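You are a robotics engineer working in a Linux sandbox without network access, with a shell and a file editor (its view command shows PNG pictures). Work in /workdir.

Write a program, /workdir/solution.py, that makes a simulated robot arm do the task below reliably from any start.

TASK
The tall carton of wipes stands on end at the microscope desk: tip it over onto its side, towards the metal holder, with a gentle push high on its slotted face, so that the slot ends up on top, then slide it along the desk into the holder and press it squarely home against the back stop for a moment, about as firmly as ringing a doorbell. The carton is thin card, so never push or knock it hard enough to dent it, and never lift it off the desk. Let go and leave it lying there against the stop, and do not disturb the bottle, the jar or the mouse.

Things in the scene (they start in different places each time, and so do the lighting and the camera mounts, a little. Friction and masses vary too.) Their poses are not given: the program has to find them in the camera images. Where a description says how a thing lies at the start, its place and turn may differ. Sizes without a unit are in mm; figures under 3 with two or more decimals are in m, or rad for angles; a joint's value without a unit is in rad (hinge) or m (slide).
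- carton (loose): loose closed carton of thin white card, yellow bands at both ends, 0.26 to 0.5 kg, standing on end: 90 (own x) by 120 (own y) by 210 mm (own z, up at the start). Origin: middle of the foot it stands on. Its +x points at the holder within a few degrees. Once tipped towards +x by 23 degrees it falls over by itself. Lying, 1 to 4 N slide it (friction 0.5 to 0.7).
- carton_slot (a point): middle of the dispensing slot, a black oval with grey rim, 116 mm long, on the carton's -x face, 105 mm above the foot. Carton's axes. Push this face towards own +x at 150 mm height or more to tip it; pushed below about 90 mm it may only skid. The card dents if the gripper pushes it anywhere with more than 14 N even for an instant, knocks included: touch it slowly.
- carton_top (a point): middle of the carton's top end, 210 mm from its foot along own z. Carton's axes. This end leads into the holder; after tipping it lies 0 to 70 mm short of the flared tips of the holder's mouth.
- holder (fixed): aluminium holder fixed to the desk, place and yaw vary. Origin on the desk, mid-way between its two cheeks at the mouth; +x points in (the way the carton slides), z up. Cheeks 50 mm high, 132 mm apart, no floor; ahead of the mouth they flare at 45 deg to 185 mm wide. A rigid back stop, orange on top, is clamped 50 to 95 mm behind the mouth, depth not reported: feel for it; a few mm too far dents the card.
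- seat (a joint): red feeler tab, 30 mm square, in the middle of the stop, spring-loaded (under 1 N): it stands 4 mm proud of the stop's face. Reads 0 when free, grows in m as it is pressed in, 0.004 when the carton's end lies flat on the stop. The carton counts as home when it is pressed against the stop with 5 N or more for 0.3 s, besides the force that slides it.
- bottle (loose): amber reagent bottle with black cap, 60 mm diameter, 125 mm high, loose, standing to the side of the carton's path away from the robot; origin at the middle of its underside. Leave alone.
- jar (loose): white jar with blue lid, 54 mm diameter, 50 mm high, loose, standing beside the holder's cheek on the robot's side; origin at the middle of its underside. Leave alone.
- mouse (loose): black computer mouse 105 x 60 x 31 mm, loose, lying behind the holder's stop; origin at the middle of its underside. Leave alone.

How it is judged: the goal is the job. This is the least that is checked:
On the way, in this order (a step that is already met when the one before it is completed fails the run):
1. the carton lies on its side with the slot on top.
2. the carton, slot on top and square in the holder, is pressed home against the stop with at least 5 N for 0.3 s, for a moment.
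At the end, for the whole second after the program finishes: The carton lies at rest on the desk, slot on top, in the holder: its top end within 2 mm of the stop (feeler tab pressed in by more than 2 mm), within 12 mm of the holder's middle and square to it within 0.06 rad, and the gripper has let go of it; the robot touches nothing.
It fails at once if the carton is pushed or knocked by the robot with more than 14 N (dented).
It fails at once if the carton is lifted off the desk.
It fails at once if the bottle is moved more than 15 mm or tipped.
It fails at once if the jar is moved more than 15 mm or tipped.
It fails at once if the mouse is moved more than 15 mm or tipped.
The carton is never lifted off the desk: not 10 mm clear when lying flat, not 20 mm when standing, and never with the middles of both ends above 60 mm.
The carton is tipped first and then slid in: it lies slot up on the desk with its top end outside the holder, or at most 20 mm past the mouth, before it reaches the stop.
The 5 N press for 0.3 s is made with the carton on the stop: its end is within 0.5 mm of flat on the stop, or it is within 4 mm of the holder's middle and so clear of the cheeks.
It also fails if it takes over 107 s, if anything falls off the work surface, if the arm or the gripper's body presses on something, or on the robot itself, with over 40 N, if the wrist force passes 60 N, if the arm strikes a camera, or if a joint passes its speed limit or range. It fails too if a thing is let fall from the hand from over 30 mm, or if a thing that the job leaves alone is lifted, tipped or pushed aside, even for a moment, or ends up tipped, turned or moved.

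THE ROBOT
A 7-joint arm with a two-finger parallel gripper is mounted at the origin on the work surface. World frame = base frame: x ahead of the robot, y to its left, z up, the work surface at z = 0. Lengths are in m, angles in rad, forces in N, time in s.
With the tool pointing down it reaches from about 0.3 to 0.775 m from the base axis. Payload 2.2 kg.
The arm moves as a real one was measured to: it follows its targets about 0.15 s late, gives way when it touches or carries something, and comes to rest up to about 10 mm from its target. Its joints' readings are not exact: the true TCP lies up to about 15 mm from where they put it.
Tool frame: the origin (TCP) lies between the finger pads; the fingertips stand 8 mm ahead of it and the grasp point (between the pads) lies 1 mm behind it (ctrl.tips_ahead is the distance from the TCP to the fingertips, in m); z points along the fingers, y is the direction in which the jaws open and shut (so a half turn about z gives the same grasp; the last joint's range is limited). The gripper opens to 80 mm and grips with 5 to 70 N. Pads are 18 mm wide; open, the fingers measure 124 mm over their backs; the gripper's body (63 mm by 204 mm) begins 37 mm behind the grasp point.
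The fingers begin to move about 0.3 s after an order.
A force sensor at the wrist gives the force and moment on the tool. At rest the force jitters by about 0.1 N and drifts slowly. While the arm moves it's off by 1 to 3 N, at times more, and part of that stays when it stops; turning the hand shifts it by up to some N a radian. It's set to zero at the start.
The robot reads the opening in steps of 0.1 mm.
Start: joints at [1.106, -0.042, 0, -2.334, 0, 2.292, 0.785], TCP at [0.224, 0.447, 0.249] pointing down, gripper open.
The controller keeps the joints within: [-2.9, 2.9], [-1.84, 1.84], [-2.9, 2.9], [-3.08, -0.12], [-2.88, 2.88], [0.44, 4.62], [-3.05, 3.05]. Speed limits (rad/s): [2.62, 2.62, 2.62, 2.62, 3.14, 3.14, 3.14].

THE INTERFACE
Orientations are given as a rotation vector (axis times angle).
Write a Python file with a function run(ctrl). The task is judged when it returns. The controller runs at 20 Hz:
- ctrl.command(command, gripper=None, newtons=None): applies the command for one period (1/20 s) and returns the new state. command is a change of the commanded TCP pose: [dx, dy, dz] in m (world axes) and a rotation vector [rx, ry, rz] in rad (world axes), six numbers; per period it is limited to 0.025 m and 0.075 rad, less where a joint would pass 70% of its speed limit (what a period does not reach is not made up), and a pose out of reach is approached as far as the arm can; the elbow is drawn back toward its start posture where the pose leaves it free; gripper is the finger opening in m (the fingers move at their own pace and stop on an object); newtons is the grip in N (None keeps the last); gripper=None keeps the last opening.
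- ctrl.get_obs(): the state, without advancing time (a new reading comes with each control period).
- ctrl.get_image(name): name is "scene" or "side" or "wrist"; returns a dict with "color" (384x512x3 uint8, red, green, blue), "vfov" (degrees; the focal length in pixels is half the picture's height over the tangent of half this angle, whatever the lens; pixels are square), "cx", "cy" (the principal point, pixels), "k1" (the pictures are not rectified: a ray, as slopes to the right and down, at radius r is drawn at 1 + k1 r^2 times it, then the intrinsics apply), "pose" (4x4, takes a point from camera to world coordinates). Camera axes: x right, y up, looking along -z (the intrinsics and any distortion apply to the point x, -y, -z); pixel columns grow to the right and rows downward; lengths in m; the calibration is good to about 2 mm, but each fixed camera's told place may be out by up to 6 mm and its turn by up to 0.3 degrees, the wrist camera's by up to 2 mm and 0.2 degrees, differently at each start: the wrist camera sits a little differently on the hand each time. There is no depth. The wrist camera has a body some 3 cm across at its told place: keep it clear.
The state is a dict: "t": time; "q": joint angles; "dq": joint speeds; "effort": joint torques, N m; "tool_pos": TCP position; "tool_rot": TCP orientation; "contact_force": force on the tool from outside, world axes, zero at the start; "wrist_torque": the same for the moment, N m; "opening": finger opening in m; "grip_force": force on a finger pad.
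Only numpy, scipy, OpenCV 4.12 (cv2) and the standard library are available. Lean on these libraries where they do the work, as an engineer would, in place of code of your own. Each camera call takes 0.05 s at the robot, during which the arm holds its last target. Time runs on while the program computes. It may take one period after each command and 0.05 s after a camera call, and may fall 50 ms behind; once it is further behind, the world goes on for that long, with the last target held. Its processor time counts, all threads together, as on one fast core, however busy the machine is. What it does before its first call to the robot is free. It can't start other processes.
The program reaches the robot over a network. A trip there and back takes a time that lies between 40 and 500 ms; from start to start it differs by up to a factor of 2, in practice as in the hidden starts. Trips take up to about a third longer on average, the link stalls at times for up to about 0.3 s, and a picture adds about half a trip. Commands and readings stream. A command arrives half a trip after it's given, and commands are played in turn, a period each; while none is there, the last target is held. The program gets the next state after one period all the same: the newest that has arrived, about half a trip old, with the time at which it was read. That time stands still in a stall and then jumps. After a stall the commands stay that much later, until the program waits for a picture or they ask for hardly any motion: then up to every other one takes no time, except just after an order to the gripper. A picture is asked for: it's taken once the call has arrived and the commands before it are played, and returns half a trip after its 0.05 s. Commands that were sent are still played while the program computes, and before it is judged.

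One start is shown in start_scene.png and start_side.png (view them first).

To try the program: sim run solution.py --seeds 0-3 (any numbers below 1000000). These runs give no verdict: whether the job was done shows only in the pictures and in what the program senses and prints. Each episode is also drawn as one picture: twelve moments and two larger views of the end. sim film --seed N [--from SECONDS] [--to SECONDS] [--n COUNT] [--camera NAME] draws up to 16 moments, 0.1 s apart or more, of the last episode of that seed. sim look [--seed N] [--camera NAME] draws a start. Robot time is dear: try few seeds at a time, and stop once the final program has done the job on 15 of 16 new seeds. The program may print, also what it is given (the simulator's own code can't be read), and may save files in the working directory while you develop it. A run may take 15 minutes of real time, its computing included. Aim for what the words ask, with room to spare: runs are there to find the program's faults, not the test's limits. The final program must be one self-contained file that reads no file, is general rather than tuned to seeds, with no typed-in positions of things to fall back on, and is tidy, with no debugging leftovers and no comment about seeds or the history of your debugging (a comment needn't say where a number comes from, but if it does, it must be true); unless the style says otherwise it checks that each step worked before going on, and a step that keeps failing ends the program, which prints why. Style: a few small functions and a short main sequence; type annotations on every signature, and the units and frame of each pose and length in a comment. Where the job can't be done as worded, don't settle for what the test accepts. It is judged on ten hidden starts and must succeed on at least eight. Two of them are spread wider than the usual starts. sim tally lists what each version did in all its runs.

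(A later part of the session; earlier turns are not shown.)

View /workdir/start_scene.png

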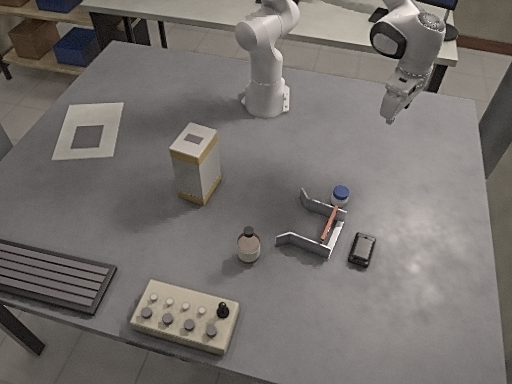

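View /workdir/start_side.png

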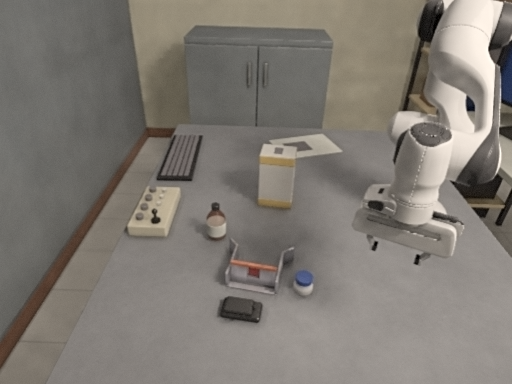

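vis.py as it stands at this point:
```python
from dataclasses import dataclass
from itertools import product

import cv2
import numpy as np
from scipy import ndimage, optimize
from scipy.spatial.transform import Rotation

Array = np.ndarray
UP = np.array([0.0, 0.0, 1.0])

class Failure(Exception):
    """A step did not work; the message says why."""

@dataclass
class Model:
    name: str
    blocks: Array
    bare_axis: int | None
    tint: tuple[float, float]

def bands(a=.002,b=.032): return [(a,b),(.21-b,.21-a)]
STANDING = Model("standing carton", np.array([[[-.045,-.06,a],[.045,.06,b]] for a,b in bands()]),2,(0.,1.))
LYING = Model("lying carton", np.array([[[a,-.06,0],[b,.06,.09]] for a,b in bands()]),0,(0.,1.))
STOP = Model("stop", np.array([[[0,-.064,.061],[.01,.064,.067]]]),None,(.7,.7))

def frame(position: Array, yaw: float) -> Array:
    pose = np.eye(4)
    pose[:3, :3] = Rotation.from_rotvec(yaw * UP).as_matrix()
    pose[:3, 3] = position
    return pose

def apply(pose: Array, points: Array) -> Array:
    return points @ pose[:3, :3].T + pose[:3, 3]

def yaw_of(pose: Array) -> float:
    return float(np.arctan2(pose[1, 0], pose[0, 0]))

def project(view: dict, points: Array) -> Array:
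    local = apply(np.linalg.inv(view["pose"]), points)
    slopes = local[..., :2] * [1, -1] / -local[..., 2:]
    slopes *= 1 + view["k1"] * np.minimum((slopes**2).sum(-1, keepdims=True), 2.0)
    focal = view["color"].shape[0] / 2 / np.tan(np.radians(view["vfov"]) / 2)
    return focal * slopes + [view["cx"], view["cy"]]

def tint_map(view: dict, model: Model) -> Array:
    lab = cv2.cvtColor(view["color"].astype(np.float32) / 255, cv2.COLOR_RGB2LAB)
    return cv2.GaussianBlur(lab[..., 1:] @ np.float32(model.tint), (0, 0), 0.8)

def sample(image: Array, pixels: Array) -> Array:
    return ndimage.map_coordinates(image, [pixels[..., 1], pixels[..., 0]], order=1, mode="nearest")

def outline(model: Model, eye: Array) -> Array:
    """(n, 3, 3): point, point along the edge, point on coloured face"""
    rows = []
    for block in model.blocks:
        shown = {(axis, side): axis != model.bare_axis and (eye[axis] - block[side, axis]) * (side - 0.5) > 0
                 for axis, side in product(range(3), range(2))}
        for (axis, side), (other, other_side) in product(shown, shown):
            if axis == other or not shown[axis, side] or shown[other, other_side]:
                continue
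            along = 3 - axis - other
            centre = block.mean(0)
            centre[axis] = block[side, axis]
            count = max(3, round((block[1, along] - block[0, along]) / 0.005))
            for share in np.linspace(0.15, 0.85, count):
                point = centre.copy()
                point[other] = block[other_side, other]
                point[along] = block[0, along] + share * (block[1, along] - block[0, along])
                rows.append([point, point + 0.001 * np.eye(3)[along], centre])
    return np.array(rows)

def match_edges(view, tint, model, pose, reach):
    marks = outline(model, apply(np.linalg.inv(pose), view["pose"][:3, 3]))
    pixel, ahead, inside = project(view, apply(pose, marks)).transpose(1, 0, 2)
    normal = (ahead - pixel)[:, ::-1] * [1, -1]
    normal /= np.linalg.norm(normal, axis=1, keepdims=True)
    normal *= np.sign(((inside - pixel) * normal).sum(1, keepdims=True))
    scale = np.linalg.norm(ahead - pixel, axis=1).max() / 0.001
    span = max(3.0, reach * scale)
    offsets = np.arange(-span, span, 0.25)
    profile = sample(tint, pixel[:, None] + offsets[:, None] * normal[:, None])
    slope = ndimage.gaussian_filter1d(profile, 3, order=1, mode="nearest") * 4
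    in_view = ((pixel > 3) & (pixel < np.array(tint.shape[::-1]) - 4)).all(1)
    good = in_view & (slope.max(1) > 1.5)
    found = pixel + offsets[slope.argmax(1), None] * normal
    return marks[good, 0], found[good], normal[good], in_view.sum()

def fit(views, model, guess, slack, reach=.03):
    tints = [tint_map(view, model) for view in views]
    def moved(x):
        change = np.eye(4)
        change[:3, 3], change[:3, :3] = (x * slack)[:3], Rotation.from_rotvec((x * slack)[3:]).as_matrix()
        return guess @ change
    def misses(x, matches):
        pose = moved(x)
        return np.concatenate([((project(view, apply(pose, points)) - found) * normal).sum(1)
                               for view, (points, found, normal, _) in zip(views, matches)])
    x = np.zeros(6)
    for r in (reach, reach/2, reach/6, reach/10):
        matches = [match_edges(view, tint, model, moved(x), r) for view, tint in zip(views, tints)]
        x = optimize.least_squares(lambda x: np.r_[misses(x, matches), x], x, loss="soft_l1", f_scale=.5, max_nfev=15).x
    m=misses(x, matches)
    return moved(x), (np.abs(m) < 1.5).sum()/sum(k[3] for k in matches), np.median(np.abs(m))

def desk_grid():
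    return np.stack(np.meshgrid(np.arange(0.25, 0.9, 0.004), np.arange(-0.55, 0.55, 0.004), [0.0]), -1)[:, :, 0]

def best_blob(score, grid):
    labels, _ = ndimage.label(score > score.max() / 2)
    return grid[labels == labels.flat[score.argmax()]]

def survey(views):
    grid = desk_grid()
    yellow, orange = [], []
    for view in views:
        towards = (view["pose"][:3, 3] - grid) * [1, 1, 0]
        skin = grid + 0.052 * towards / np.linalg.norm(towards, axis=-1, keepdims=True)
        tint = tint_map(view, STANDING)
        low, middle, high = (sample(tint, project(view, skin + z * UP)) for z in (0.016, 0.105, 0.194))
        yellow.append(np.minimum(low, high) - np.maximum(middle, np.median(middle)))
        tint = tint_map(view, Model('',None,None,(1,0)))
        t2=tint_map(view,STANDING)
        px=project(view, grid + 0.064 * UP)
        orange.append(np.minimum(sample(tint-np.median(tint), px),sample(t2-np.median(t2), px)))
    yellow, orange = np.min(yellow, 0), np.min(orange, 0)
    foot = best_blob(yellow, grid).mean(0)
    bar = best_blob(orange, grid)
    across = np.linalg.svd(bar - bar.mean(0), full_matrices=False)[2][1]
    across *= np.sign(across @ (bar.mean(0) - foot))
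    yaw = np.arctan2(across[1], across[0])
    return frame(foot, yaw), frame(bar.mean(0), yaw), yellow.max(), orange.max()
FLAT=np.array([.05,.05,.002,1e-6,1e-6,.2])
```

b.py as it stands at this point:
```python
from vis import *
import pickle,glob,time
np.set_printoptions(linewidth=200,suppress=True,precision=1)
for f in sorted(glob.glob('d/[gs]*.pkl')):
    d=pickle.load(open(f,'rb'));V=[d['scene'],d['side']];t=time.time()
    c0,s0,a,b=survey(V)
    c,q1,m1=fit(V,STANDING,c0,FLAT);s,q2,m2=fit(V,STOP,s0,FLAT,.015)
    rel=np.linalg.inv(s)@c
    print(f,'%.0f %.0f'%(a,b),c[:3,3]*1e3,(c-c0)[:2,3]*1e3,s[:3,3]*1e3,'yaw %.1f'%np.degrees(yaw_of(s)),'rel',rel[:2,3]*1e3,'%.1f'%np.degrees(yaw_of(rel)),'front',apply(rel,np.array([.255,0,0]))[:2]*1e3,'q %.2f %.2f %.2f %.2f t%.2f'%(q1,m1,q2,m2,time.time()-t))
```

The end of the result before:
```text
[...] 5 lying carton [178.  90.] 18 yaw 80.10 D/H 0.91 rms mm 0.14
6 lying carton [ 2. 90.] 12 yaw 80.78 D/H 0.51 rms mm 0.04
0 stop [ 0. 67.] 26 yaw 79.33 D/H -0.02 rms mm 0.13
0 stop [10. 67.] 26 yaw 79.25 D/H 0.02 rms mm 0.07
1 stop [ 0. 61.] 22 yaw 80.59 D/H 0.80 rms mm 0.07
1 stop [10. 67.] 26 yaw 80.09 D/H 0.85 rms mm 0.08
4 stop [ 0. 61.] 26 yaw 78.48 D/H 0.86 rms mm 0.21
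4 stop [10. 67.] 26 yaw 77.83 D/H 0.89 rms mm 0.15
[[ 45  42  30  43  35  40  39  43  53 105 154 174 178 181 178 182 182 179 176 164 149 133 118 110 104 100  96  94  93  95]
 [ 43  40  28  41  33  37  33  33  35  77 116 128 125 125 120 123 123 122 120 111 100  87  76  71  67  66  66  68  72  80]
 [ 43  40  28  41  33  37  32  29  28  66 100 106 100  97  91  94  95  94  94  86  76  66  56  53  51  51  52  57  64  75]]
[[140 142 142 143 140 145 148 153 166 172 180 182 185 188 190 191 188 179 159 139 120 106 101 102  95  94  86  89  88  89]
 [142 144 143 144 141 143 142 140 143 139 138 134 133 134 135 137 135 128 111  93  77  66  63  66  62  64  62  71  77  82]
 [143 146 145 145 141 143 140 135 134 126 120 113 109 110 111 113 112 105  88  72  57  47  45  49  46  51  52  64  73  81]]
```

```bash
cd /workdir; cat > solution.py <<'E'
"""Tip the carton of wipes onto its side, slide it into the holder and press it home.

Units are m, rad, N and s. A pose is a 4x4 matrix that takes a point from the named
frame to the world (robot base) frame, unless a comment says otherwise. All object
frames have z up and x along the way the carton travels:
  standing carton: origin in the middle of its foot
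  lying carton:    origin on the desk under the middle of its foot, the end that is pushed
  stop:            origin on the desk under the middle of the stop's face
"""
from dataclasses import dataclass
from itertools import product
from typing import Any, Callable

import cv2
import numpy as np
from scipy import ndimage, optimize
from scipy.spatial.transform import Rotation

Array = np.ndarray
View = dict[str, Any]  # a picture with its calibration, as ctrl.get_image returns it

PERIOD = 0.05  # s
UP = np.array([0.0, 0.0, 1.0])
DEPTH, WIDTH, LENGTH = 0.090, 0.120, 0.210  # m, the carton along its own x, y and z
BANDS = ((0.002, 0.032), (0.178, 0.208))  # m from the foot, the yellow bands
TRAVEL_HEIGHT = 0.30  # m, TCP above the desk: clears the standing carton
TIP_HEIGHT, SLIDE_HEIGHT = 0.178, 0.046  # m, TCP above the desk for the two pushes
NOSE = 0.011  # m, from the TCP forward to where the slanted fingertips touch
STANDOFF = 0.035  # m, from the fingertips to the carton before a push
TIP_OPENING, SLIDE_OPENING = 0.01, 0.07  # m between the fingers
PRESS_FORCE = 7.3  # N on the stop, on top of the force that slides the carton
JAM_FORCE, MAX_FORCE = 8.0, 11.5  # N in all, on the way and at the stop; the card dents at 14


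class Failure(Exception):
    """A step did not work; the message says why."""


# ---------------------------------------------------------------- geometry

def frame(position: Any, yaw: float = 0.0) -> Array:
    """Upright pose at a position (m), turned by yaw (rad) about z."""
    return shifted(np.eye(4), np.r_[position, yaw * UP])


def shifted(pose: Array, change: Array) -> Array:
    """The pose after a change: translation (m) and rotation vector (rad), parent axes."""
    result = pose.copy()
    result[:3, 3] += change[:3]
    result[:3, :3] = Rotation.from_rotvec(change[3:]).as_matrix() @ pose[:3, :3]
    return result


def change_between(start: Array, end: Array) -> Array:
    """The change for which shifted(start, change) is end."""
    turn = Rotation.from_matrix(end[:3, :3] @ start[:3, :3].T)
    return np.r_[end[:3, 3] - start[:3, 3], turn.as_rotvec()]


def apply(pose: Array, points: Array) -> Array:
    """Points (m) taken from the pose's own frame to its parent's."""
    return points @ pose[:3, :3].T + pose[:3, 3]


def offset_from_home(carton: Array, stop: Array) -> tuple[float, float, float]:
    """The lying carton's leading end in the stop frame: gap (m), sideways (m), yaw (rad)."""
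    end = np.linalg.inv(stop) @ carton @ frame([LENGTH, 0, 0])
    return -end[0, 3], end[1, 3], np.arctan2(end[1, 0], end[0, 0])


def hand_pose(base: Array, position: Any, tilt: float, lean: float = 0.0) -> Array:
    """TCP pose at a position (m) in an object frame, jaws across x and camera ahead.

    Tilt (rad) points the fingers forward, which keeps the gripper's body off the carton.
    Lean (rad) brings the wrist towards the robot, for reach and away from the bottle.
    """
    robot_side = np.sign(np.linalg.inv(base)[1, 3])
    local = frame(position)
    local[:3, :3] = Rotation.from_euler("XYX", [-robot_side * lean, -tilt, np.pi]).as_matrix()
    return base @ local


# ---------------------------------------------------------------- vision

@dataclass
class Model:
    """The coloured parts of a thing."""
    name: str
    blocks: Array  # m, own frame: lower and upper corner of each coloured box
    bare_axis: int | None  # the boxes' faces across this axis are not coloured
    tint: tuple[float, float, float]  # weights of red, green and blue that bring the colour out


YELLOW, ORANGE = (0.5, 0.5, -1.0), (1.0, -0.75, -0.25)
STANDING = Model("standing carton", np.array(
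    [[[-DEPTH / 2, -WIDTH / 2, a], [DEPTH / 2, WIDTH / 2, b]] for a, b in BANDS]), 2, YELLOW)
LYING = Model("lying carton", np.array(
    [[[a, -WIDTH / 2, 0], [b, WIDTH / 2, DEPTH]] for a, b in BANDS]), 0, YELLOW)
STOP = Model("stop", np.array([[[0, -0.064, 0.061], [0.010, 0.064, 0.067]]]), None, ORANGE)

# How far a fit is expected to stray from its guess: x, y, z (m), roll, pitch, yaw (rad).
ON_DESK = np.array([0.05, 0.05, 0, 0, 0, 0.2])
FROM_WRIST = np.array([0.05, 0.05, 0.015, 0.005, 0.005, 0.2])  # the joint readings are inexact


def project(view: View, points: Array) -> Array:
    """Pixels (column, row) at which world points (m) are drawn."""
    local = apply(np.linalg.inv(view["pose"]), points)
    slopes = local[..., :2] * [1, -1] / np.maximum(-local[..., 2:], 1e-3)
    slopes *= 1 + view["k1"] * np.minimum((slopes**2).sum(-1, keepdims=True), 2.0)
    focal = view["color"].shape[0] / 2 / np.tan(np.radians(view["vfov"]) / 2)
    return focal * slopes + [view["cx"], view["cy"]]


def sample(image: Array, pixels: Array) -> Array:
    """Interpolated values of a one-channel image at pixels (column, row)."""
    return ndimage.map_coordinates(image, [pixels[..., 1], pixels[..., 0]], order=1, mode="nearest")


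def tint_map(view: View, model: Model) -> Array:
    """How strongly each pixel shows the model's colour, in units of the desk's brightness."""
    desk = np.median(view["color"][::8, ::8], axis=(0, 1))
    tint = view["color"].astype(np.float32) @ np.float32(model.tint / desk)
    return cv2.GaussianBlur(tint, (0, 0), 0.8)


def outline(model: Model, eye: Array) -> Array:
    """Marks on the coloured faces' outline as seen from eye; all in m, in the model's frame.

    Each mark is three points: on the edge, 1 mm further along it, and inside the face.
    The middle of each edge is left out, since the stop's red tab lies there.
    """
    marks = []
    for block in model.blocks:
        shown = {(axis, side): axis != model.bare_axis and (eye - block[side])[axis] * (side - 0.5) > 0
                 for axis, side in product(range(3), range(2))}
        for (axis, side), (other, other_side) in product(shown, shown):
            if axis == other or not shown[axis, side] or shown[other, other_side]:
                continue
            along = 3 - axis - other
            centre = block.mean(0)
            centre[axis] = block[side, axis]
            size = block[1, along] - block[0, along]
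            for share, way in product(np.linspace(0.16, 0.4, 2 + int(size / 0.012)), (-1, 1)):
                point = centre + way * share * size * np.eye(3)[along]
                point[other] = block[other_side, other]
                marks.append([point, point + 0.001 * np.eye(3)[along], centre])
    return np.array(marks)


def match_edges(view: View, tint: Array, model: Model, pose: Array, reach: float) -> tuple[Array, ...]:
    """Search up to reach (m) across the outline for the steepest rise of the colour.

    Returns, for the marks in the picture: their points (m, model frame), the pixels
    found, the edges' normals in the picture, and whether there was an edge at all.
    """
    marks = outline(model, apply(np.linalg.inv(pose), view["pose"][:3, 3]))
    pixels = project(view, apply(pose, marks))
    in_view = ((pixels[:, 0] > 3) & (pixels[:, 0] < np.array(tint.shape[::-1]) - 4)).all(1)
    if in_view.mean() < 0.25:
        raise Failure(f"the {model.name} is out of view")
    pixel, ahead, inside = pixels[in_view].transpose(1, 0, 2)
    pixels_per_mm = np.linalg.norm(ahead - pixel, axis=1, keepdims=True)
    normal = (ahead - pixel)[:, ::-1] * [1, -1] / pixels_per_mm
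    normal *= np.sign(((inside - pixel) * normal).sum(1, keepdims=True))
    span = max(3.0, 1000 * reach * np.median(pixels_per_mm))
    offsets, spacing = np.linspace(-span, span, 81, retstep=True)
    profile = sample(tint, pixel[:, None] + offsets[:, None] * normal[:, None])
    slope = ndimage.gaussian_filter1d(profile, 0.75 / spacing, order=1, mode="nearest") / spacing
    found = pixel + offsets[slope.argmax(1), None] * normal
    return marks[in_view, 0], found, normal, slope.max(1) > 0.02


def fit(views: list[View], model: Model, guess: Array, slack: Array, reach: float) -> Array:
    """Pose of the model that fits the colour edges in the views, within reach (m) of a guess."""
    def moved(x: Array) -> Array:
        return guess @ shifted(np.eye(4), x * slack)

    def misses(x: Array) -> Array:
        return np.concatenate([((project(view, apply(moved(x), points)) - found) * normal).sum(1)[seen]
                               for view, (points, found, normal, seen) in zip(views, matches)])

    tints = [tint_map(view, model) for view in views]
    x = np.zeros(6)
    for search in (reach, reach / 2, 0.003, 0.001):
        matches = [match_edges(view, tint, model, moved(x), search) for view, tint in zip(views, tints)]
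        x = optimize.least_squares(lambda x: np.r_[misses(x), x], x, loss="soft_l1", max_nfev=12).x
    agreement = (np.abs(misses(x)) < 2).sum() / sum(len(match[0]) for match in matches)
    if agreement < 0.55:
        raise Failure(f"cannot make out the {model.name}: {agreement:.0%} of its outline fits")
    return moved(x)


def best_patch(scores: list[Array], grid: Array) -> Array:
    """The grid points (m, world) of the patch that scores best in all views at once."""
    score = np.min(scores, axis=0)
    if score.max() < 0.05:
        raise Failure("cannot find the standing carton and the holder on the desk")
    labels, _ = ndimage.label(score > score.max() / 2)
    return grid[labels == labels.flat[score.argmax()]]


def survey(views: list[View]) -> tuple[Array, Array]:
    """Poses of the standing carton and the stop, searched for over the desk in fixed views."""
    grid = np.mgrid[0.25:0.9:0.004, -0.55:0.55:0.004, 0:1][..., 0].transpose(1, 2, 0)  # m, world
    banded, orange = [], []
    for view in views:
        towards = (view["pose"][:3, 3] - grid) * [1, 1, 0]
        skin = grid + (DEPTH + WIDTH) / 4 * towards / np.linalg.norm(towards, axis=-1, keepdims=True)
        yellow = tint_map(view, STANDING)
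        low, high, middle = (sample(yellow, project(view, skin + height * UP))
                             for height in (*np.mean(BANDS, axis=1), LENGTH / 2))
        banded.append(np.minimum(low, high) - np.maximum(middle, 0))
        orange.append(sample(tint_map(view, STOP), project(view, grid + STOP.blocks[0, 1, 2] * UP)))
    foot, bar = best_patch(banded, grid).mean(0), best_patch(orange, grid)
    inward = np.linalg.svd(bar - bar.mean(0), full_matrices=False)[2][1]
    inward *= np.sign(inward @ (bar.mean(0) - foot))
    yaw = np.arctan2(inward[1], inward[0])
    return (fit(views, STANDING, frame(foot, yaw), ON_DESK, 0.035),
            fit(views, STOP, frame(bar.mean(0), yaw), ON_DESK, 0.015))


def slot_on_top(view: View, carton: Array) -> bool:
    """Whether the lying carton's upper face is darker in the middle than along its sides."""
    grey = cv2.cvtColor(view["color"], cv2.COLOR_RGB2GRAY)
    face = np.mgrid[0.06:0.15:10j, -0.05:0.05:51j, DEPTH:DEPTH:1j].reshape(3, -1).T  # m, carton frame
    shade = sample(grey, project(view, apply(carton, face)))
    at_side = np.abs(face[:, 1]) > 0.04
    return np.percentile(shade[~at_side], 10) < 0.9 * np.median(shade[at_side])


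# ---------------------------------------------------------------- arm

class Arm:
    """The controller, with its latest state and the TCP pose it was last told to take."""

    def __init__(self, ctrl: Any) -> None:
        self.ctrl = ctrl
        self.state = ctrl.get_obs()
        self.target = self.pose

    @property
    def pose(self) -> Array:
        """The measured TCP pose."""
        return shifted(np.eye(4), np.r_[self.state["tool_pos"], self.state["tool_rot"]])

    def step(self, change: Array, opening: float | None = None) -> Array:
        """Change the target (m and rad, world axes) for one period; returns the force (N, world)."""
        self.state = self.ctrl.command(change, gripper=opening)
        self.target = shifted(self.target, change)
        return self.state["contact_force"]

    def rest(self, seconds: float) -> Array:
        """Hold the target; returns the median force (N, world axes) meanwhile."""
        return np.median([self.step(np.zeros(6)) for _ in range(round(seconds / PERIOD))], axis=0)

    def move(self, goal: Array, speed: float = 0.22, opening: float | None = None) -> None:
        """Send the TCP smoothly along a line to a pose, at a mean speed (m/s)."""
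        change = change_between(self.target, goal)
        seconds = max(np.linalg.norm(change[:3]) / speed, np.linalg.norm(change[3:]) / 0.5, 0.5)
        for share in np.diff(-np.cos(np.linspace(0, np.pi, round(seconds / PERIOD))) / 2):
            self.step(share * change, opening)
            opening = None

    def settle(self) -> None:
        """Wait until the arm has come to rest at its target."""
        for _ in range(15):
            before = self.state
            self.rest(0.2)
            still = np.linalg.norm(self.state["tool_pos"] - before["tool_pos"]) < 0.0005
            near = np.linalg.norm(self.state["tool_pos"] - self.target[:3, 3]) < 0.02
            if still and near and self.state["t"] > before["t"] + 0.1:
                return
        raise Failure("the arm does not reach its target")


# ---------------------------------------------------------------- steps

def look(arm: Arm, carton: Array, stop: Array) -> tuple[Array, Array]:
    """Poses of the lying carton and the stop from one wrist picture, given rough ones.

    The camera goes straight above the leading end, so that the carton cannot hide the stop.
    """
    gap = offset_from_home(carton, stop)[0]
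    tilt = np.radians(8) + 1.1 * gap  # rad, aims the camera between the foot and the stop
    arm.move(hand_pose(carton, [LENGTH - 0.045, 0, 0.35], tilt), opening=SLIDE_OPENING)
    arm.settle()
    view = arm.ctrl.get_image("wrist")
    seen = fit([view], LYING, carton, FROM_WRIST, 0.05)
    if not slot_on_top(view, seen):
        raise Failure("the carton's slot is not on top")
    on_same_desk = seen @ np.linalg.inv(carton) @ stop
    return seen, fit([view], STOP, on_same_desk, ON_DESK, 0.05)


def tip_over(arm: Arm, clear: Array) -> tuple[Array, Array]:
    """Find the carton from the TCP pose clear and topple it; returns its pose and the stop's."""
    arm.move(clear, opening=TIP_OPENING)
    carton, stop = survey([arm.ctrl.get_image(name) for name in ("scene", "side")])
    pivot = carton @ frame([DEPTH / 2, 0, 0])  # the edge it tips over

    def hand(x: float, z: float) -> Array:
        return hand_pose(pivot, [x - NOSE, 0, z], np.radians(22), np.radians(20))

    arm.move(hand(-DEPTH - STANDOFF - 0.02, TRAVEL_HEIGHT))
    arm.move(hand(-DEPTH - STANDOFF, TIP_HEIGHT), speed=0.1)
    arm.settle()
    free = arm.rest(0.3)
    approach = [(x, TIP_HEIGHT) for x in np.arange(-DEPTH - STANDOFF, -DEPTH, 0.001)]
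    arc = [(TIP_HEIGHT * np.sin(a) - DEPTH * np.cos(a), TIP_HEIGHT * np.cos(a) + DEPTH * np.sin(a))
           for a in np.radians(np.linspace(0, 33, 100))]
    for x, z in approach + arc:
        if np.linalg.norm(arm.step(change_between(arm.target, hand(x, z))) - free) > JAM_FORCE:
            arm.move(hand(x - STANDOFF, z))
            arm.move(hand(x - STANDOFF, TRAVEL_HEIGHT))
            raise Failure("the carton resists being tipped")
    arm.rest(0.5)
    return look(arm, pivot, stop)


def advance(arm: Arm, stop: Array, path: Callable[[float], Array], speed: float, hold: bool = True) -> Array:
    """One period's advance at speed (m/s) towards the stop; returns the force (N, world).

    path gives the wanted TCP pose for the TCP's x (m, stop frame). The joints stick and
    give way, so with hold the measured error off the path is fed back into the target.
    """
    axis = np.r_[stop[:3, 0], 0, 0, 0]
    before = path(progress(arm, stop))
    force = arm.step(speed * PERIOD * axis + arm.trim)
    wanted = path(progress(arm, stop))
    trim = change_between(before, wanted) + 1.4 * PERIOD * change_between(arm.pose, wanted)
    arm.trim = hold * (trim - (trim @ axis) * axis)
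    return force
E
python3 - <<'E'
s=open('/workdir/solution.py').read()
s=s[:s.index('def advance(')]+'''def slide_hand(carton: Array, x: float = 0.0, y: float = 0.0, z: float = SLIDE_HEIGHT) -> Array:
    """TCP pose that puts the fingertips at x, y and z (m) in the lying carton's frame."""
    return hand_pose(carton, [x - NOSE, y, z], np.radians(36), np.radians(12))


def push(arm: Arm, stop: Array, path: Callable[[float], Array], until: float, speed: float,
         free: Array) -> list[float]:
    """Push towards the stop at speed (m/s) until the gap has shrunk to until (m).

    path gives the TCP pose for each gap between the stop and a carton at the fingertips.
    The joints stick and give way, so the measured error off that path is fed back.
    Returns the push (N) in each period; free is the force reading (N, world) out of contact.
    """
    def gap() -> float:
        return (stop[:3, 3] - arm.state["tool_pos"]) @ stop[:3, 0] - NOSE - LENGTH

    axis = np.r_[stop[:3, 0], 0, 0, 0]
    previous, forces = path(gap()), []
    for _ in range(int((gap() - until + 0.03) / speed / PERIOD)):
        wanted = path(gap())
        steer = change_between(previous, wanted) + SERVO_GAIN * PERIOD * change_between(arm.pose, wanted)
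        force = free - arm.step(steer + (speed * PERIOD - steer @ axis) * axis)
        previous = wanted
        forces.append(force @ stop[:3, 0])
        if np.linalg.norm(force) > JAM_FORCE:
            break
        if gap() <= until:
            return forces
    raise Failure(f"the carton jams {1000 * gap():.0f} mm short of the stop")


def slide_in(arm: Arm, carton: Array, stop: Array, free: Array) -> float:
    """Steer the carton with both fingertips to just short of the stop; returns its drag (N)."""
    start, sideways, yaw = offset_from_home(carton, stop)
    push(arm, stop, lambda gap: slide_hand(carton, start - gap), start, SLIDE_SPEED, free)
    off_centre = apply(np.linalg.inv(carton), arm.state["tool_pos"])[1]  # m, where the hand landed
    centring = max(abs(sideways) / MAX_SIDESLIP, 0.03)  # m of travel that centres the leading end
    squaring = 0.06  # m of travel that takes out the yaw

    def path(gap: float) -> Array:
        end = frame([-gap, np.interp(start - gap, [0, centring], [sideways, 0]), 0],
                    np.interp(start - gap, [0, squaring], [yaw, 0]))
        return slide_hand(stop @ end, -LENGTH, off_centre)

    push(arm, stop, path, 0.02, SLIDE_SPEED, free)
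    return float(np.median(push(arm, stop, path, 0.008, SLIDE_SPEED / 2, free)))


def press(arm: Arm, stop: Array, drag: float, free: Array) -> None:
    """Feel for the stop, slowing as the force builds, and keep the carton pressed against it."""
    axis = stop[:3, 0]
    goal = min(drag + PRESS_FORCE, MAX_FORCE)
    start, force, firm = arm.state["tool_pos"], drag, 0
    for _ in range(round(15 / PERIOD)):
        speed = np.clip(0.0012 * (goal - force), -0.004, 0.004)  # m/s
        reading = free - arm.step(np.r_[speed * PERIOD * axis, 0, 0, 0])
        force += 0.5 * (reading @ axis - force)
        firm = firm + 1 if force > goal - 0.8 else 0
        if firm * PERIOD >= 1.0:
            print(f"pressed with {force - drag:.1f} N on top of {drag:.1f} N of drag")
            return
        if np.linalg.norm(reading) > MAX_FORCE + 1 or (arm.state["tool_pos"] - start) @ axis > 0.03:
            break
    raise Failure("no steady press against the stop")


def push_home(arm: Arm, carton: Array, stop: Array) -> None:
    """Come down behind the lying carton, slide it in, press it home and let go."""
    arm.move(slide_hand(carton, -STANDOFF, z=0.11))
    arm.settle()
    # The joint readings err differently down here, so the carton is measured again.
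    near = fit([arm.ctrl.get_image("wrist")], LYING, carton, FROM_WRIST, 0.02)
    carton, stop = near, near @ np.linalg.inv(carton) @ stop
    arm.move(slide_hand(carton, -STANDOFF), speed=0.06)
    arm.settle()
    free = arm.rest(0.4)
    try:
        press(arm, stop, slide_in(arm, carton, stop, free), free)
    finally:
        arm.move(shifted(arm.target, np.r_[-0.04 * stop[:3, 0], 0, 0, 0]), speed=0.03)
        arm.move(shifted(arm.target, np.r_[0.12 * UP, 0, 0, 0]))


def run(ctrl: Any) -> None:
    """Do the job."""
    arm = Arm(ctrl)
    try:
        carton, stop = tip_over(arm, arm.target)
        print(np.round(np.array(offset_from_home(carton, stop))*[1e3,1e3,57.3],2))
        push_home(arm, carton, stop)
        carton, stop = look(arm, stop @ frame([-LENGTH, 0, 0]), stop)
        print(np.round(np.array(offset_from_home(carton, stop))*[1e3,1e3,57.3],2))
    except Failure as failure:
        print(f"giving up: {failure}")
'''
s=s.replace("PRESS_FORCE = 7.3","""SLIDE_SPEED = 0.012  # m/s
MAX_SIDESLIP = 0.27  # m sideways per m forward at which the carton stays on both fingertips
SERVO_GAIN = 1.4  # 1/s, low enough for the arm's and the network's delay
PRESS_FORCE = 7.3""")
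open('/workdir/solution.py','w').write(s)
E
cat > tail.py <<'E'

_run=run
def run(ctrl):
    import pickle
    log=[];ims=[];fits=[];pushes=[]
    class P:
        def get_obs(s): return ctrl.get_obs()
        def command(s,c,gripper=None):
            o=ctrl.command(c,gripper=gripper);log.append((np.array(c),o));return o
        def get_image(s,n):
            v=ctrl.get_image(n);ims.append((n,ctrl.get_obs()['t'],v));return v
    g=globals();f0=fit;p0=push;r0=press
    def f(v,m,*a):
        p=f0(v,m,*a);fits.append((len(ims),m.name,p));return p
    def p(arm,stop,path,until,speed,free):
        i=len(log)
        try: return p0(arm,stop,path,until,speed,free)
        finally:
            G=[(stop[:3,3]-o['tool_pos'])@stop[:3,0]-NOSE-LENGTH for c,o in log[i::4]]
            pushes.append((i,len(log),stop,free,[path(x) for x in G]))
    g['fit']=f;g['push']=p
    try: _run(P())
    finally:
        k='%.4f'%ims[0][2]['pose'][1,3];print('log',k)
        pickle.dump(dict(log=log,ims=ims,fits=fits,pushes=pushes),open(f'/workdir/d/r{k}.pkl','wb'))
E
cat > b.py <<'E'
from solution import *
import pickle,glob,time
np.set_printoptions(linewidth=200,suppress=True,precision=1)
for f in sorted(glob.glob('d/[gs]*.pkl')):
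    d=pickle.load(open(f,'rb'));V=[d['scene'],d['side']];t=time.time()
    try: c,s=survey(V)
    except Failure as e: print(f,e);continue
    print(f,c[:2,3]*1e3,s[:2,3]*1e3,np.array(offset_from_home(c@frame([.045,0,0]),s))*[1e3,1e3,57.3],'%.2f'%(time.time()-t))
E
OMP_NUM_THREADS=1 python3 b.py
```

```text
d/g0.2630.pkl [ 479. -112.] [551.5 289.5] [153.   -3.9   0.5] 0.36
d/g0.2681.pkl [ 411.3 -187.7] [471.2 191.2] [129.1   8.3   4. ] 0.35
d/g0.2705.pkl [ 428.4 -217.8] [468.2 152.5] [117.5   0.1   0.6] 0.35
d/g0.2725.pkl [563.7 -99.9] [579.  284.2] [129.6   1.9   2.5] 0.33
d/g0.2726.pkl [ 463.6 -135.4] [458.3 269.1] [149.6  -3.4  -1.2] 0.33
d/g0.2755.pkl [453.2 -93.7] [483.2 283.7] [123.8 -18.9  -2.8] 0.30
d/g0.2775.pkl [ 612.5 -127.1] [559.6 266.7] [142.3   1.4  -0.7] 0.33
d/g0.2784.pkl [494.8 -97.6] [481.6 280.3] [123.2   8.2   1.4] 0.36
d/g0.2817.pkl [482.1 -38.9] [558.1 331.8] [123.4  -0.2  -1.7] 0.36
d/g0.2819.pkl [ 546.9 -111.2] [566.3 300.8] [157.6   1.3   2.5] 0.34
d/g0.2844.pkl [ 523.8 -263.6] [551.9 148. ] [157.8  -7.7  -2.5] 0.37
d/g0.2869.pkl [ 536.  -233.7] [483.4 176.1] [158.  -14.4  -0.7] 0.36
d/g0.2888.pkl [565.2 -51.7] [600.5 305.4] [104.    7.5   2.3] 0.35
d/g0.2912.pkl [ 471.6 -113.4] [537.2 292. ] [155.5  -4.8   0.6] 0.36
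d/g0.2926.pkl [ 497.3 -168.8] [553.8 233.5] [151.2  -2.5   0.2] 0.37
d/g0.2935.pkl [536.  -33.7] [585.2 359. ] [141.    5.3   2.9] 0.36
d/g0.2939.pkl [ 564.  -205.1] [626.1 177.4] [132.7 -11.4  -1.9] 0.38
d/g0.2947.pkl [ 521.  -191.7] [485.2 195.7] [134.5 -10.5  -3.2] 0.39
d/g0.3035.pkl [ 444.7 -161.8] [519.9 236.5] [150.3  13.6   0.9] 0.34
d/g0.3041.pkl [ 472.3 -182.2] [541.2 174.7] [108.6  10.1   1.3] 0.32
d/s0.pkl [ 628.9 -165.6] [560.7 215.1] [131.7   5.    0. ] 0.34
d/s1.pkl [ 538.5 -137.2] [618.  250.3] [140.6  -2.7  -1. ] 0.36
```

```bash
cd /workdir; cat solution.py tail.py > dev.py; sim run dev.py --seeds 4-5
cat > rep.py <<'E'
from solution import *
import pickle,sys
np.set_printoptions(linewidth=200,suppress=True,precision=2)
d=pickle.load(open(f'd/r{sys.argv[1]}.pkl','rb'));log=d['log']
for n,name,p in d['fits']: print(n,'%.1f'%d['ims'][n-1][1],name,p[:3,3]*1e3,Rotation.from_matrix(p[:3,:3]).as_euler('ZYX',degrees=True))
if len(sys.argv)>2:
  for i,j,stop,free,W in d['pushes']:
    Rm=stop[:3,:3];print('--')
    for (c,o),w in list(zip(log[i:j:4],W))[::2]:
        e=change_between(w,shifted(np.eye(4),np.r_[o['tool_pos'],o['tool_rot']]))
        print('%.1f gap %.1f'%(o['t'],1e3*((stop[:3,3]-o['tool_pos'])@stop[:3,0]-NOSE-LENGTH)),e[:3]@Rm*1e3,np.degrees(e[3:]@Rm),(free-o['contact_force'])@Rm)
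  for c,o in log[j:j+200:6]:
    e=change_between(w,shifted(np.eye(4),np.r_[o['tool_pos'],o['tool_rot']]))
    print('%.1f gap %.1f'%(o['t'],1e3*((stop[:3,3]-o['tool_pos'])@stop[:3,0]-NOSE-LENGTH)),e[:3]@Rm*1e3,np.degrees(e[3:]@Rm),(free-o['contact_force'])@Rm)
cv2.imwrite('v.png',np.hstack([v['color'] for n,t,v in d['ims'] if n=='wrist'])[:,:,::-1])
E
```

```text
seed 4: ran (45.3 s, 0.1 s of it while the program computed)
  peaks (forces smoothed over 0.04 s; joint_speed as a share of its limit): {'wrist_N': 13.04, 'joint_speed': 0.54}
  printed:
    [150.08  13.6    1.88]
    giving up: no steady press against the stop
    log 0.3035
seed 5: ran (44.87 s, 0.16 s of it while the program computed)
  peaks (forces smoothed over 0.04 s; joint_speed as a share of its limit): {'wrist_N': 12.01, 'joint_speed': 0.65}
  printed:
    [125.85 -11.91  -2.83]
    pressed with 7.1 N on top of 2.1 N of drag
    [1.33 0.42 0.07]
    log 0.2755
seed 4 drawn, picture: /workdir/pics/film_25_4.png
seed 5 drawn, picture: /workdir/pics/film_25_5.png
2 run
```

```bash
cd /workdir; python3 rep.py 0.3035 1; cp v.png v2.png; python3 rep.py 0.2755 1
```

View /workdir/v.png

View /workdir/pics/film_25_4.png

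```text
2 0.9 standing carton [ 444.73 -161.75    0.  ] [81.49  0.    0.  ]
2 0.9 stop [519.54 236.53   0.  ] [80.69  0.    0.  ]
3 16.8 lying carton [ 461.71 -124.18    3.08] [82.61 -0.09 -0.23]
3 16.8 stop [526.31 230.01   3.74] [80.73 -0.1  -0.23]
4 19.9 lying carton [ 456.07 -119.49    2.71] [83.16  0.54 -0.25]
--
22.7 gap 181.8 [-0.14 -0.22  3.41] [-0.06 -0.73 -0.23] [ 0.26 -0.2  -0.29]
23.1 gap 180.3 [-0.14 -0.55  2.69] [-0.24 -0.66  0.01] [ 0.53 -0.43  0.01]
23.5 gap 175.1 [-0.13 -0.41  0.67] [-0.33 -0.24  0.32] [ 0.31 -0.04 -0.14]
23.9 gap 170.5 [-0.13 -0.11 -0.33] [-0.32 -0.01  0.41] [0.68 0.25 0.25]
24.3 gap 165.7 [-0.13 -0.16 -0.82] [-0.1   0.03  0.25] [ 0.16  0.09 -0.12]
24.7 gap 161.1 [-0.13 -0.15 -1.16] [0.09 0.03 0.18] [ 0.01  0.16 -0.46]
25.1 gap 156.5 [-0.12 -0.08 -1.47] [0.19 0.05 0.24] [0.28 0.1  0.17]
25.5 gap 153.4 [-0.12 -0.13 -1.78] [0.21 0.21 0.25] [ 2.11 -0.38 -0.42]
25.9 gap 152.8 [-0.12 -0.26 -1.89] [0.12 0.41 0.13] [ 4.42 -0.75 -2.19]
--
26.2 gap 149.0 [-0.14  0.16 -1.72] [0.13 0.43 0.34] [ 3.66 -0.26 -0.91]
26.6 gap 144.3 [-0.12  0.85 -1.71] [0.17 0.24 0.47] [ 3.66 -0.2  -1.06]
27.0 gap 138.9 [-0.1   1.25 -1.64] [ 0.15 -0.02  0.35] [ 3.35 -0.41 -0.1 ]
27.4 gap 133.6 [-0.08  1.28 -1.44] [ 0.09 -0.19  0.21] [ 2.72 -0.7   0.93]
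27.8 gap 128.5 [-0.07  0.97 -1.07] [-0.02 -0.29  0.12] [ 2.51 -0.49  0.99]
28.2 gap 124.2 [-0.05  0.38 -0.58] [-0.12 -0.34  0.03] [ 2.16 -0.8   1.63]
28.6 gap 119.6 [-0.04 -0.02 -0.44] [-0.09 -0.26 -0.01] [ 2.23 -0.82  1.03]
29.0 gap 114.9 [-0.03 -0.36 -0.44] [-0.02 -0.1  -0.03] [ 2.09 -0.6   1.03]
29.4 gap 110.0 [-0.02 -0.3  -0.32] [ 0.01 -0.01 -0.03] [ 2.16 -0.41  1.28]
29.8 gap 105.2 [-0.01 -0.21 -0.19] [ 0.02  0.01 -0.04] [ 2.62 -0.11  1.29]
30.2 gap 100.4 [-0.01 -0.12 -0.1 ] [ 0.02  0.01 -0.04] [ 2.25 -0.23  1.4 ]
30.6 gap 95.6 [-0.   -1.17 -0.04] [ 0.02  0.01 -0.03] [ 2.18 -0.24  1.13]
31.0 gap 90.8 [-0.   -1.23  0.1 ] [ 0.1  -0.02 -0.17] [ 2.53 -0.51  1.67]
31.4 gap 86.1 [ 0.   -0.3   0.25] [ 0.22 -0.04 -0.46] [ 2.76 -0.02  1.3 ]
31.8 gap 81.3 [ 0.   -0.01  0.36] [ 0.27 -0.03 -0.5 ] [ 2.6  -0.21  1.02]
32.2 gap 76.4 [-0.   -0.12  0.39] [ 0.3  -0.03 -0.44] [ 2.79 -0.13  0.94]
32.6 gap 71.6 [-0.   -0.21  0.42] [ 0.32 -0.03 -0.41] [ 3.   -0.38  0.61]
33.0 gap 66.6 [ 0.   -0.22  0.45] [ 0.35 -0.03 -0.42] [ 3.27 -0.21  0.76]
33.4 gap 61.9 [ 0.   -0.28  0.45] [ 0.18 -0.03 -0.29] [3.03 0.43 0.6 ]
33.8 gap 57.1 [-0.   -0.32  0.46] [ 0.03 -0.02 -0.15] [3.1  0.04 0.09]
34.2 gap 52.2 [-0.   -0.27  0.48] [-0.05 -0.01 -0.06] [ 3.69  0.37 -0.34]
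34.6 gap 47.3 [ 0.   -0.21  0.5 ] [-0.07  0.   -0.03] [ 3.33  0.35 -0.92]
35.0 gap 42.4 [ 0.   -0.15  0.52] [-0.07  0.01 -0.02] [ 3.87  0.14 -0.9 ]
35.4 gap 37.7 [-0.   -0.1   0.55] [-0.06  0.02 -0.02] [ 4.01 -0.25 -0.9 ]
35.8 gap 33.1 [0.   0.04 0.56] [-0.04  0.04 -0.03] [ 4.19  0.43 -1.28]
36.2 gap 28.6 [0.   0.21 0.6 ] [-0.03  0.05 -0.03] [ 4.27  0.22 -1.65]
36.6 gap 24.1 [0.   0.45 0.63] [-0.01  0.06 -0.04] [ 4.5   0.01 -2.16]
37.0 gap 19.6 [0.   0.75 0.67] [ 0.    0.07 -0.03] [ 4.72  0.35 -2.04]
--
37.1 gap 19.1 [0.   0.79 0.68] [ 0.    0.07 -0.03] [ 4.47  0.76 -1.51]
37.3 gap 16.8 [0.   0.97 0.69] [ 0.01  0.08 -0.02] [ 4.81 -0.08 -2.25]
37.9 gap 15.1 [0.   1.08 0.7 ] [-0.01  0.15 -0.07] [ 5.29  0.2  -2.58]
38.3 gap 12.5 [0.   1.13 0.7 ] [ 0.    0.15 -0.02] [ 5.58 -0.07 -3.35]
38.7 gap 10.5 [-0.    0.81  0.76] [-0.03  0.17  0.01] [ 5.54 -0.1  -3.16]
39.1 gap 8.1 [0.   0.58 0.81] [-0.04  0.17  0.04] [ 5.46 -0.47 -2.96]
39.2 gap 7.5 [0.52 0.53 0.82] [-0.05  0.16  0.04] [ 5.2   0.03 -3.1 ]
39.5 gap 5.7 [2.33 0.44 0.85] [-0.05  0.14  0.04] [ 5.39 -0.3  -2.69]
39.8 gap 5.1 [2.91 0.33 0.74] [-0.07  0.16  0.01] [ 6.01 -0.79 -4.5 ]
40.1 gap 4.8 [3.22 0.21 0.65] [-0.09  0.19 -0.03] [ 6.32 -1.19 -4.48]
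40.4 gap 2.5 [5.52 0.08 0.78] [-0.1   0.17  0.04] [ 6.13 -0.18 -3.54]
40.7 gap 2.3 [ 5.8  -0.    0.66] [-0.1   0.2  -0.02] [ 7.   -0.94 -5.39]
41.0 gap 2.1 [ 5.94 -0.04  0.65] [-0.12  0.24 -0.05] [ 7.15 -1.13 -5.65]
41.3 gap 1.6 [ 6.46 -0.12  0.7 ] [-0.14  0.28 -0.08] [ 8.65 -1.33 -5.76]
41.6 gap 1.5 [ 6.57 -0.16  0.73] [-0.17  0.33 -0.11] [ 9.42 -1.79 -6.05]
41.9 gap 1.4 [ 6.7  -0.2   0.75] [-0.19  0.38 -0.14] [10.33 -2.31 -6.79]
42.2 gap 1.3 [ 6.77 -0.22  0.76] [-0.2   0.43 -0.17] [10.75 -2.8  -6.96]
42.5 gap 1.4 [ 6.63 -0.25  0.74] [-0.22  0.5  -0.18] [ 9.11 -2.22 -6.25]
42.8 gap 2.7 [ 5.36 -0.3   0.42] [-0.22  0.61 -0.24] [ 1.06  0.17 -0.58]
43.1 gap 13.2 [-5.15 -1.33 -0.99] [-0.41  1.14 -0.85] [-0.61 -0.17 -0.22]
43.4 gap 24.6 [-16.5   -1.72  -2.39] [-0.46  1.5  -1.12] [0.64 0.21 0.01]
43.7 gap 28.8 [-20.76  -1.82  -2.26] [-0.48  1.49 -0.9 ] [ 0.49 -0.85  0.5 ]
2 0.8 standing carton [453.19 -93.66   0.  ] [81.68  0.    0.  ]
2 0.8 stop [483.18 283.73   0.  ] [84.43  0.    0.  ]
3 15.5 lying carton [466.42 -53.     3.86] [82.35 -0.22 -0.17]
3 15.5 stop [493.06 281.53   5.09] [85.18 -0.21 -0.18]
4 17.9 lying carton [461.08 -49.27   4.15] [83.01  0.63 -0.2 ]
5 43.5 lying carton [476.9   71.73   3.83] [85.14 -0.4  -0.37]
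5 43.5 stop [495.23 282.25   5.31] [85.07 -0.4  -0.37]
--
21.1 gap 157.4 [-0.31 -0.41  3.29] [-0.06 -0.81 -0.42] [-0.06  0.06 -0.11]
21.5 gap 155.0 [-0.31 -0.27  2.33] [-0.12 -0.65 -0.19] [-0.08 -0.21  0.26]
21.9 gap 149.9 [-0.3  0.1  0.7] [-0.15 -0.18  0.18] [-0.2   0.12 -0.03]
22.3 gap 145.4 [-0.29  0.4   0.05] [-0.21  0.07  0.52] [-0.45  0.08  0.21]
22.7 gap 141.0 [-0.29  0.66 -0.21] [-0.22  0.19  0.77] [-0.25 -0.13 -0.12]
23.1 gap 136.4 [-0.28  0.75 -0.26] [0.04 0.21 0.7 ] [-0.04  0.01  0.06]
23.5 gap 132.0 [-0.28  0.94 -0.31] [0.24 0.25 0.69] [-0.34 -0.14 -0.04]
23.9 gap 129.4 [-0.27  0.75 -0.48] [0.24 0.31 0.18] [ 2.02 -1.16 -1.02]
24.3 gap 125.6 [-0.27  0.24 -0.24] [ 0.18  0.21 -0.15] [ 1.58 -0.04  0.38]
--
24.4 gap 124.7 [-0.27 -0.13 -0.22] [ 0.18  0.18 -0.21] [ 1.7  -0.57  0.62]
24.8 gap 120.0 [-0.23 -0.61 -0.17] [ 0.19 -0.02 -0.41] [ 1.51 -0.08  1.  ]
25.2 gap 115.4 [-0.19 -0.66 -0.14] [ 0.22 -0.16 -0.44] [2.31 0.54 0.73]
25.6 gap 111.0 [-0.16 -0.66 -0.16] [ 0.24 -0.25 -0.44] [1.5  0.41 0.48]
26.0 gap 106.8 [-0.13 -0.66 -0.18] [ 0.26 -0.31 -0.47] [2.07 0.23 0.32]
26.4 gap 102.6 [-0.11 -0.69 -0.23] [ 0.26 -0.33 -0.48] [1.86 0.33 0.05]
26.8 gap 98.3 [-0.08 -1.17 -0.38] [ 0.1  -0.18 -0.34] [ 2.59  0.48 -0.92]
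27.2 gap 94.2 [-0.07 -1.49 -0.54] [-0.03 -0.08 -0.21] [ 3.62  0.49 -2.  ]
27.6 gap 90.2 [-0.05 -1.76 -0.69] [-0.1  -0.04 -0.16] [ 4.01  0.44 -3.16]
28.0 gap 86.3 [-0.04 -2.   -0.82] [-0.12 -0.03 -0.15] [ 4.58  0.73 -3.96]
28.4 gap 81.4 [-0.02 -1.62 -0.74] [-0.08 -0.05 -0.15] [ 4.38  1.09 -3.7 ]
28.8 gap 76.1 [-0.01  0.37 -0.6 ] [-0.02 -0.04 -0.04] [ 4.31 -0.04 -3.22]
29.2 gap 71.0 [-0.   1.3 -0.5] [-0.04  0.02  0.16] [ 4.08  0.27 -2.69]
29.6 gap 66.0 [-0.    2.19 -0.38] [-0.08  0.1   0.32] [ 3.99  0.73 -2.76]
30.0 gap 60.9 [ 0.    2.18 -0.28] [-0.09  0.15  0.58] [ 3.96  0.79 -2.37]
30.4 gap 55.8 [ 0.    2.07 -0.2 ] [-0.07  0.1   0.54] [ 3.08 -0.11 -2.04]
30.8 gap 50.4 [ 0.    1.94 -0.14] [-0.05  0.08  0.44] [ 2.67  0.28 -1.51]
31.2 gap 45.0 [0.   1.69 0.05] [-0.05  0.04  0.36] [ 2.42 -0.07 -0.85]
31.6 gap 39.6 [0.   1.43 0.27] [-0.06  0.02  0.29] [ 2.32 -0.71  0.16]
32.0 gap 34.2 [0.   1.17 0.53] [-0.07  0.02  0.22] [1.39 0.33 0.64]
32.4 gap 29.1 [0.   0.94 0.79] [-0.09  0.01  0.17] [1.28 0.2  1.27]
32.8 gap 24.1 [0.   0.76 1.07] [-0.11  0.01  0.13] [1.45 0.24 1.8 ]
--
33.2 gap 19.1 [0.   0.58 1.37] [-0.14  0.02  0.1 ] [1.37 0.2  1.52]
33.6 gap 15.5 [0.   0.47 1.51] [-0.15  0.04  0.06] [ 1.51 -0.23  1.32]
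34.0 gap 13.7 [0.   0.2  1.38] [-0.14  0.03  0.01] [ 1.9  -0.17  0.35]
34.4 gap 11.9 [ 0.   -0.13  1.27] [-0.13  0.03 -0.02] [ 2.22 -0.49 -0.28]
34.8 gap 10.1 [ 0.   -0.38  1.19] [-0.13  0.02 -0.05] [ 3.04 -0.26 -0.95]
35.2 gap 8.2 [ 0.   -0.54  1.13] [-0.12  0.02 -0.08] [ 3.06 -0.22 -1.57]
35.3 gap 7.7 [ 0.47 -0.56  1.13] [-0.12  0.01 -0.08] [ 3.49 -0.3  -1.5 ]
35.6 gap 7.1 [ 1.08 -0.63  1.01] [-0.11  0.06 -0.14] [ 4.42 -1.08 -2.99]
35.9 gap 7.0 [ 1.23 -0.68  0.88] [-0.1  0.1 -0.2] [ 5.19 -1.32 -3.71]
36.2 gap 4.6 [ 3.65 -0.76  1.08] [-0.11  0.06 -0.14] [ 3.57 -0.17 -1.7 ]
36.5 gap 3.8 [ 4.42 -0.78  1.  ] [-0.11  0.09 -0.18] [ 4.35 -0.65 -3.01]
36.8 gap 3.6 [ 4.57 -0.81  0.89] [-0.09  0.11 -0.24] [ 5.45 -1.32 -4.29]
37.1 gap 3.1 [ 5.11 -0.95  0.83] [-0.11  0.19 -0.28] [ 6.18 -1.45 -4.67]
37.4 gap 3.0 [ 5.22 -1.    0.73] [-0.1   0.23 -0.34] [ 7.   -1.95 -5.52]
37.7 gap 2.9 [ 5.33 -1.04  0.59] [-0.1   0.3  -0.39] [ 7.8  -2.16 -5.93]
38.0 gap 2.8 [ 5.39 -1.1   0.48] [-0.09  0.35 -0.43] [ 8.06 -1.93 -5.97]
38.3 gap 2.8 [ 5.45 -1.14  0.36] [-0.09  0.4  -0.46] [ 8.56 -2.4  -6.81]
38.6 gap 2.7 [ 5.47 -1.19  0.27] [-0.09  0.45 -0.49] [ 8.94 -2.47 -6.49]
38.9 gap 2.7 [ 5.51 -1.21  0.17] [-0.09  0.48 -0.51] [ 8.81 -2.28 -6.12]
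39.2 gap 2.7 [ 5.51 -1.25  0.09] [-0.08  0.52 -0.52] [ 9.15 -2.49 -6.86]
39.5 gap 2.7 [ 5.52 -1.29  0.02] [-0.08  0.55 -0.53] [ 8.79 -2.28 -6.34]
39.8 gap 3.3 [ 4.93 -1.36 -0.14] [-0.08  0.61 -0.57] [ 4.16 -1.14 -3.36]
40.1 gap 8.2 [-0.02 -1.48 -1.62] [ 0.07  0.81 -1.06] [-0.21 -0.63 -0.01]
40.4 gap 22.1 [-13.93  -2.97  -3.25] [ 0.11  1.5  -2.06] [-0.08 -0.56 -0.29]
40.7 gap 30.8 [-22.63  -3.55  -3.82] [ 0.09  1.77 -2.1 ] [-1.    0.29  0.02]
41.0 gap 31.9 [-23.66 -10.43   9.73] [-0.17  1.57 -1.36] [0.68 0.26 2.99]
41.3 gap 31.5 [-23.34 -24.74 111.52] [-2.    0.76 -1.54] [ 0.    1.06 -2.5 ]
41.6 gap 13.7 [ -5.47  -8.5  130.37] [ 0.89  2.32 -0.91] [ 3.72 -0.23  1.12]
41.9 gap -66.8 [ 74.98 -14.34 201.6 ] [ 3.99 10.51 -0.59] [-1.46  0.44 -0.85]
42.2 gap -139.9 [148.13  -5.44 276.34] [ 7.24 19.96 -1.85] [-0.31 -2.11 -2.28]
42.5 gap -169.1 [177.27  -4.5  310.75] [ 9.79 25.23 -3.1 ] [-1.26 -0.24 -0.29]
42.8 gap -167.6 [175.83  -9.25 305.5 ] [10.96 25.78 -3.26] [-0.34  0.06  0.24]
43.1 gap -168.7 [176.95  -8.62 306.65] [10.97 25.79 -3.22] [-0.66 -0.02  0.18]
```

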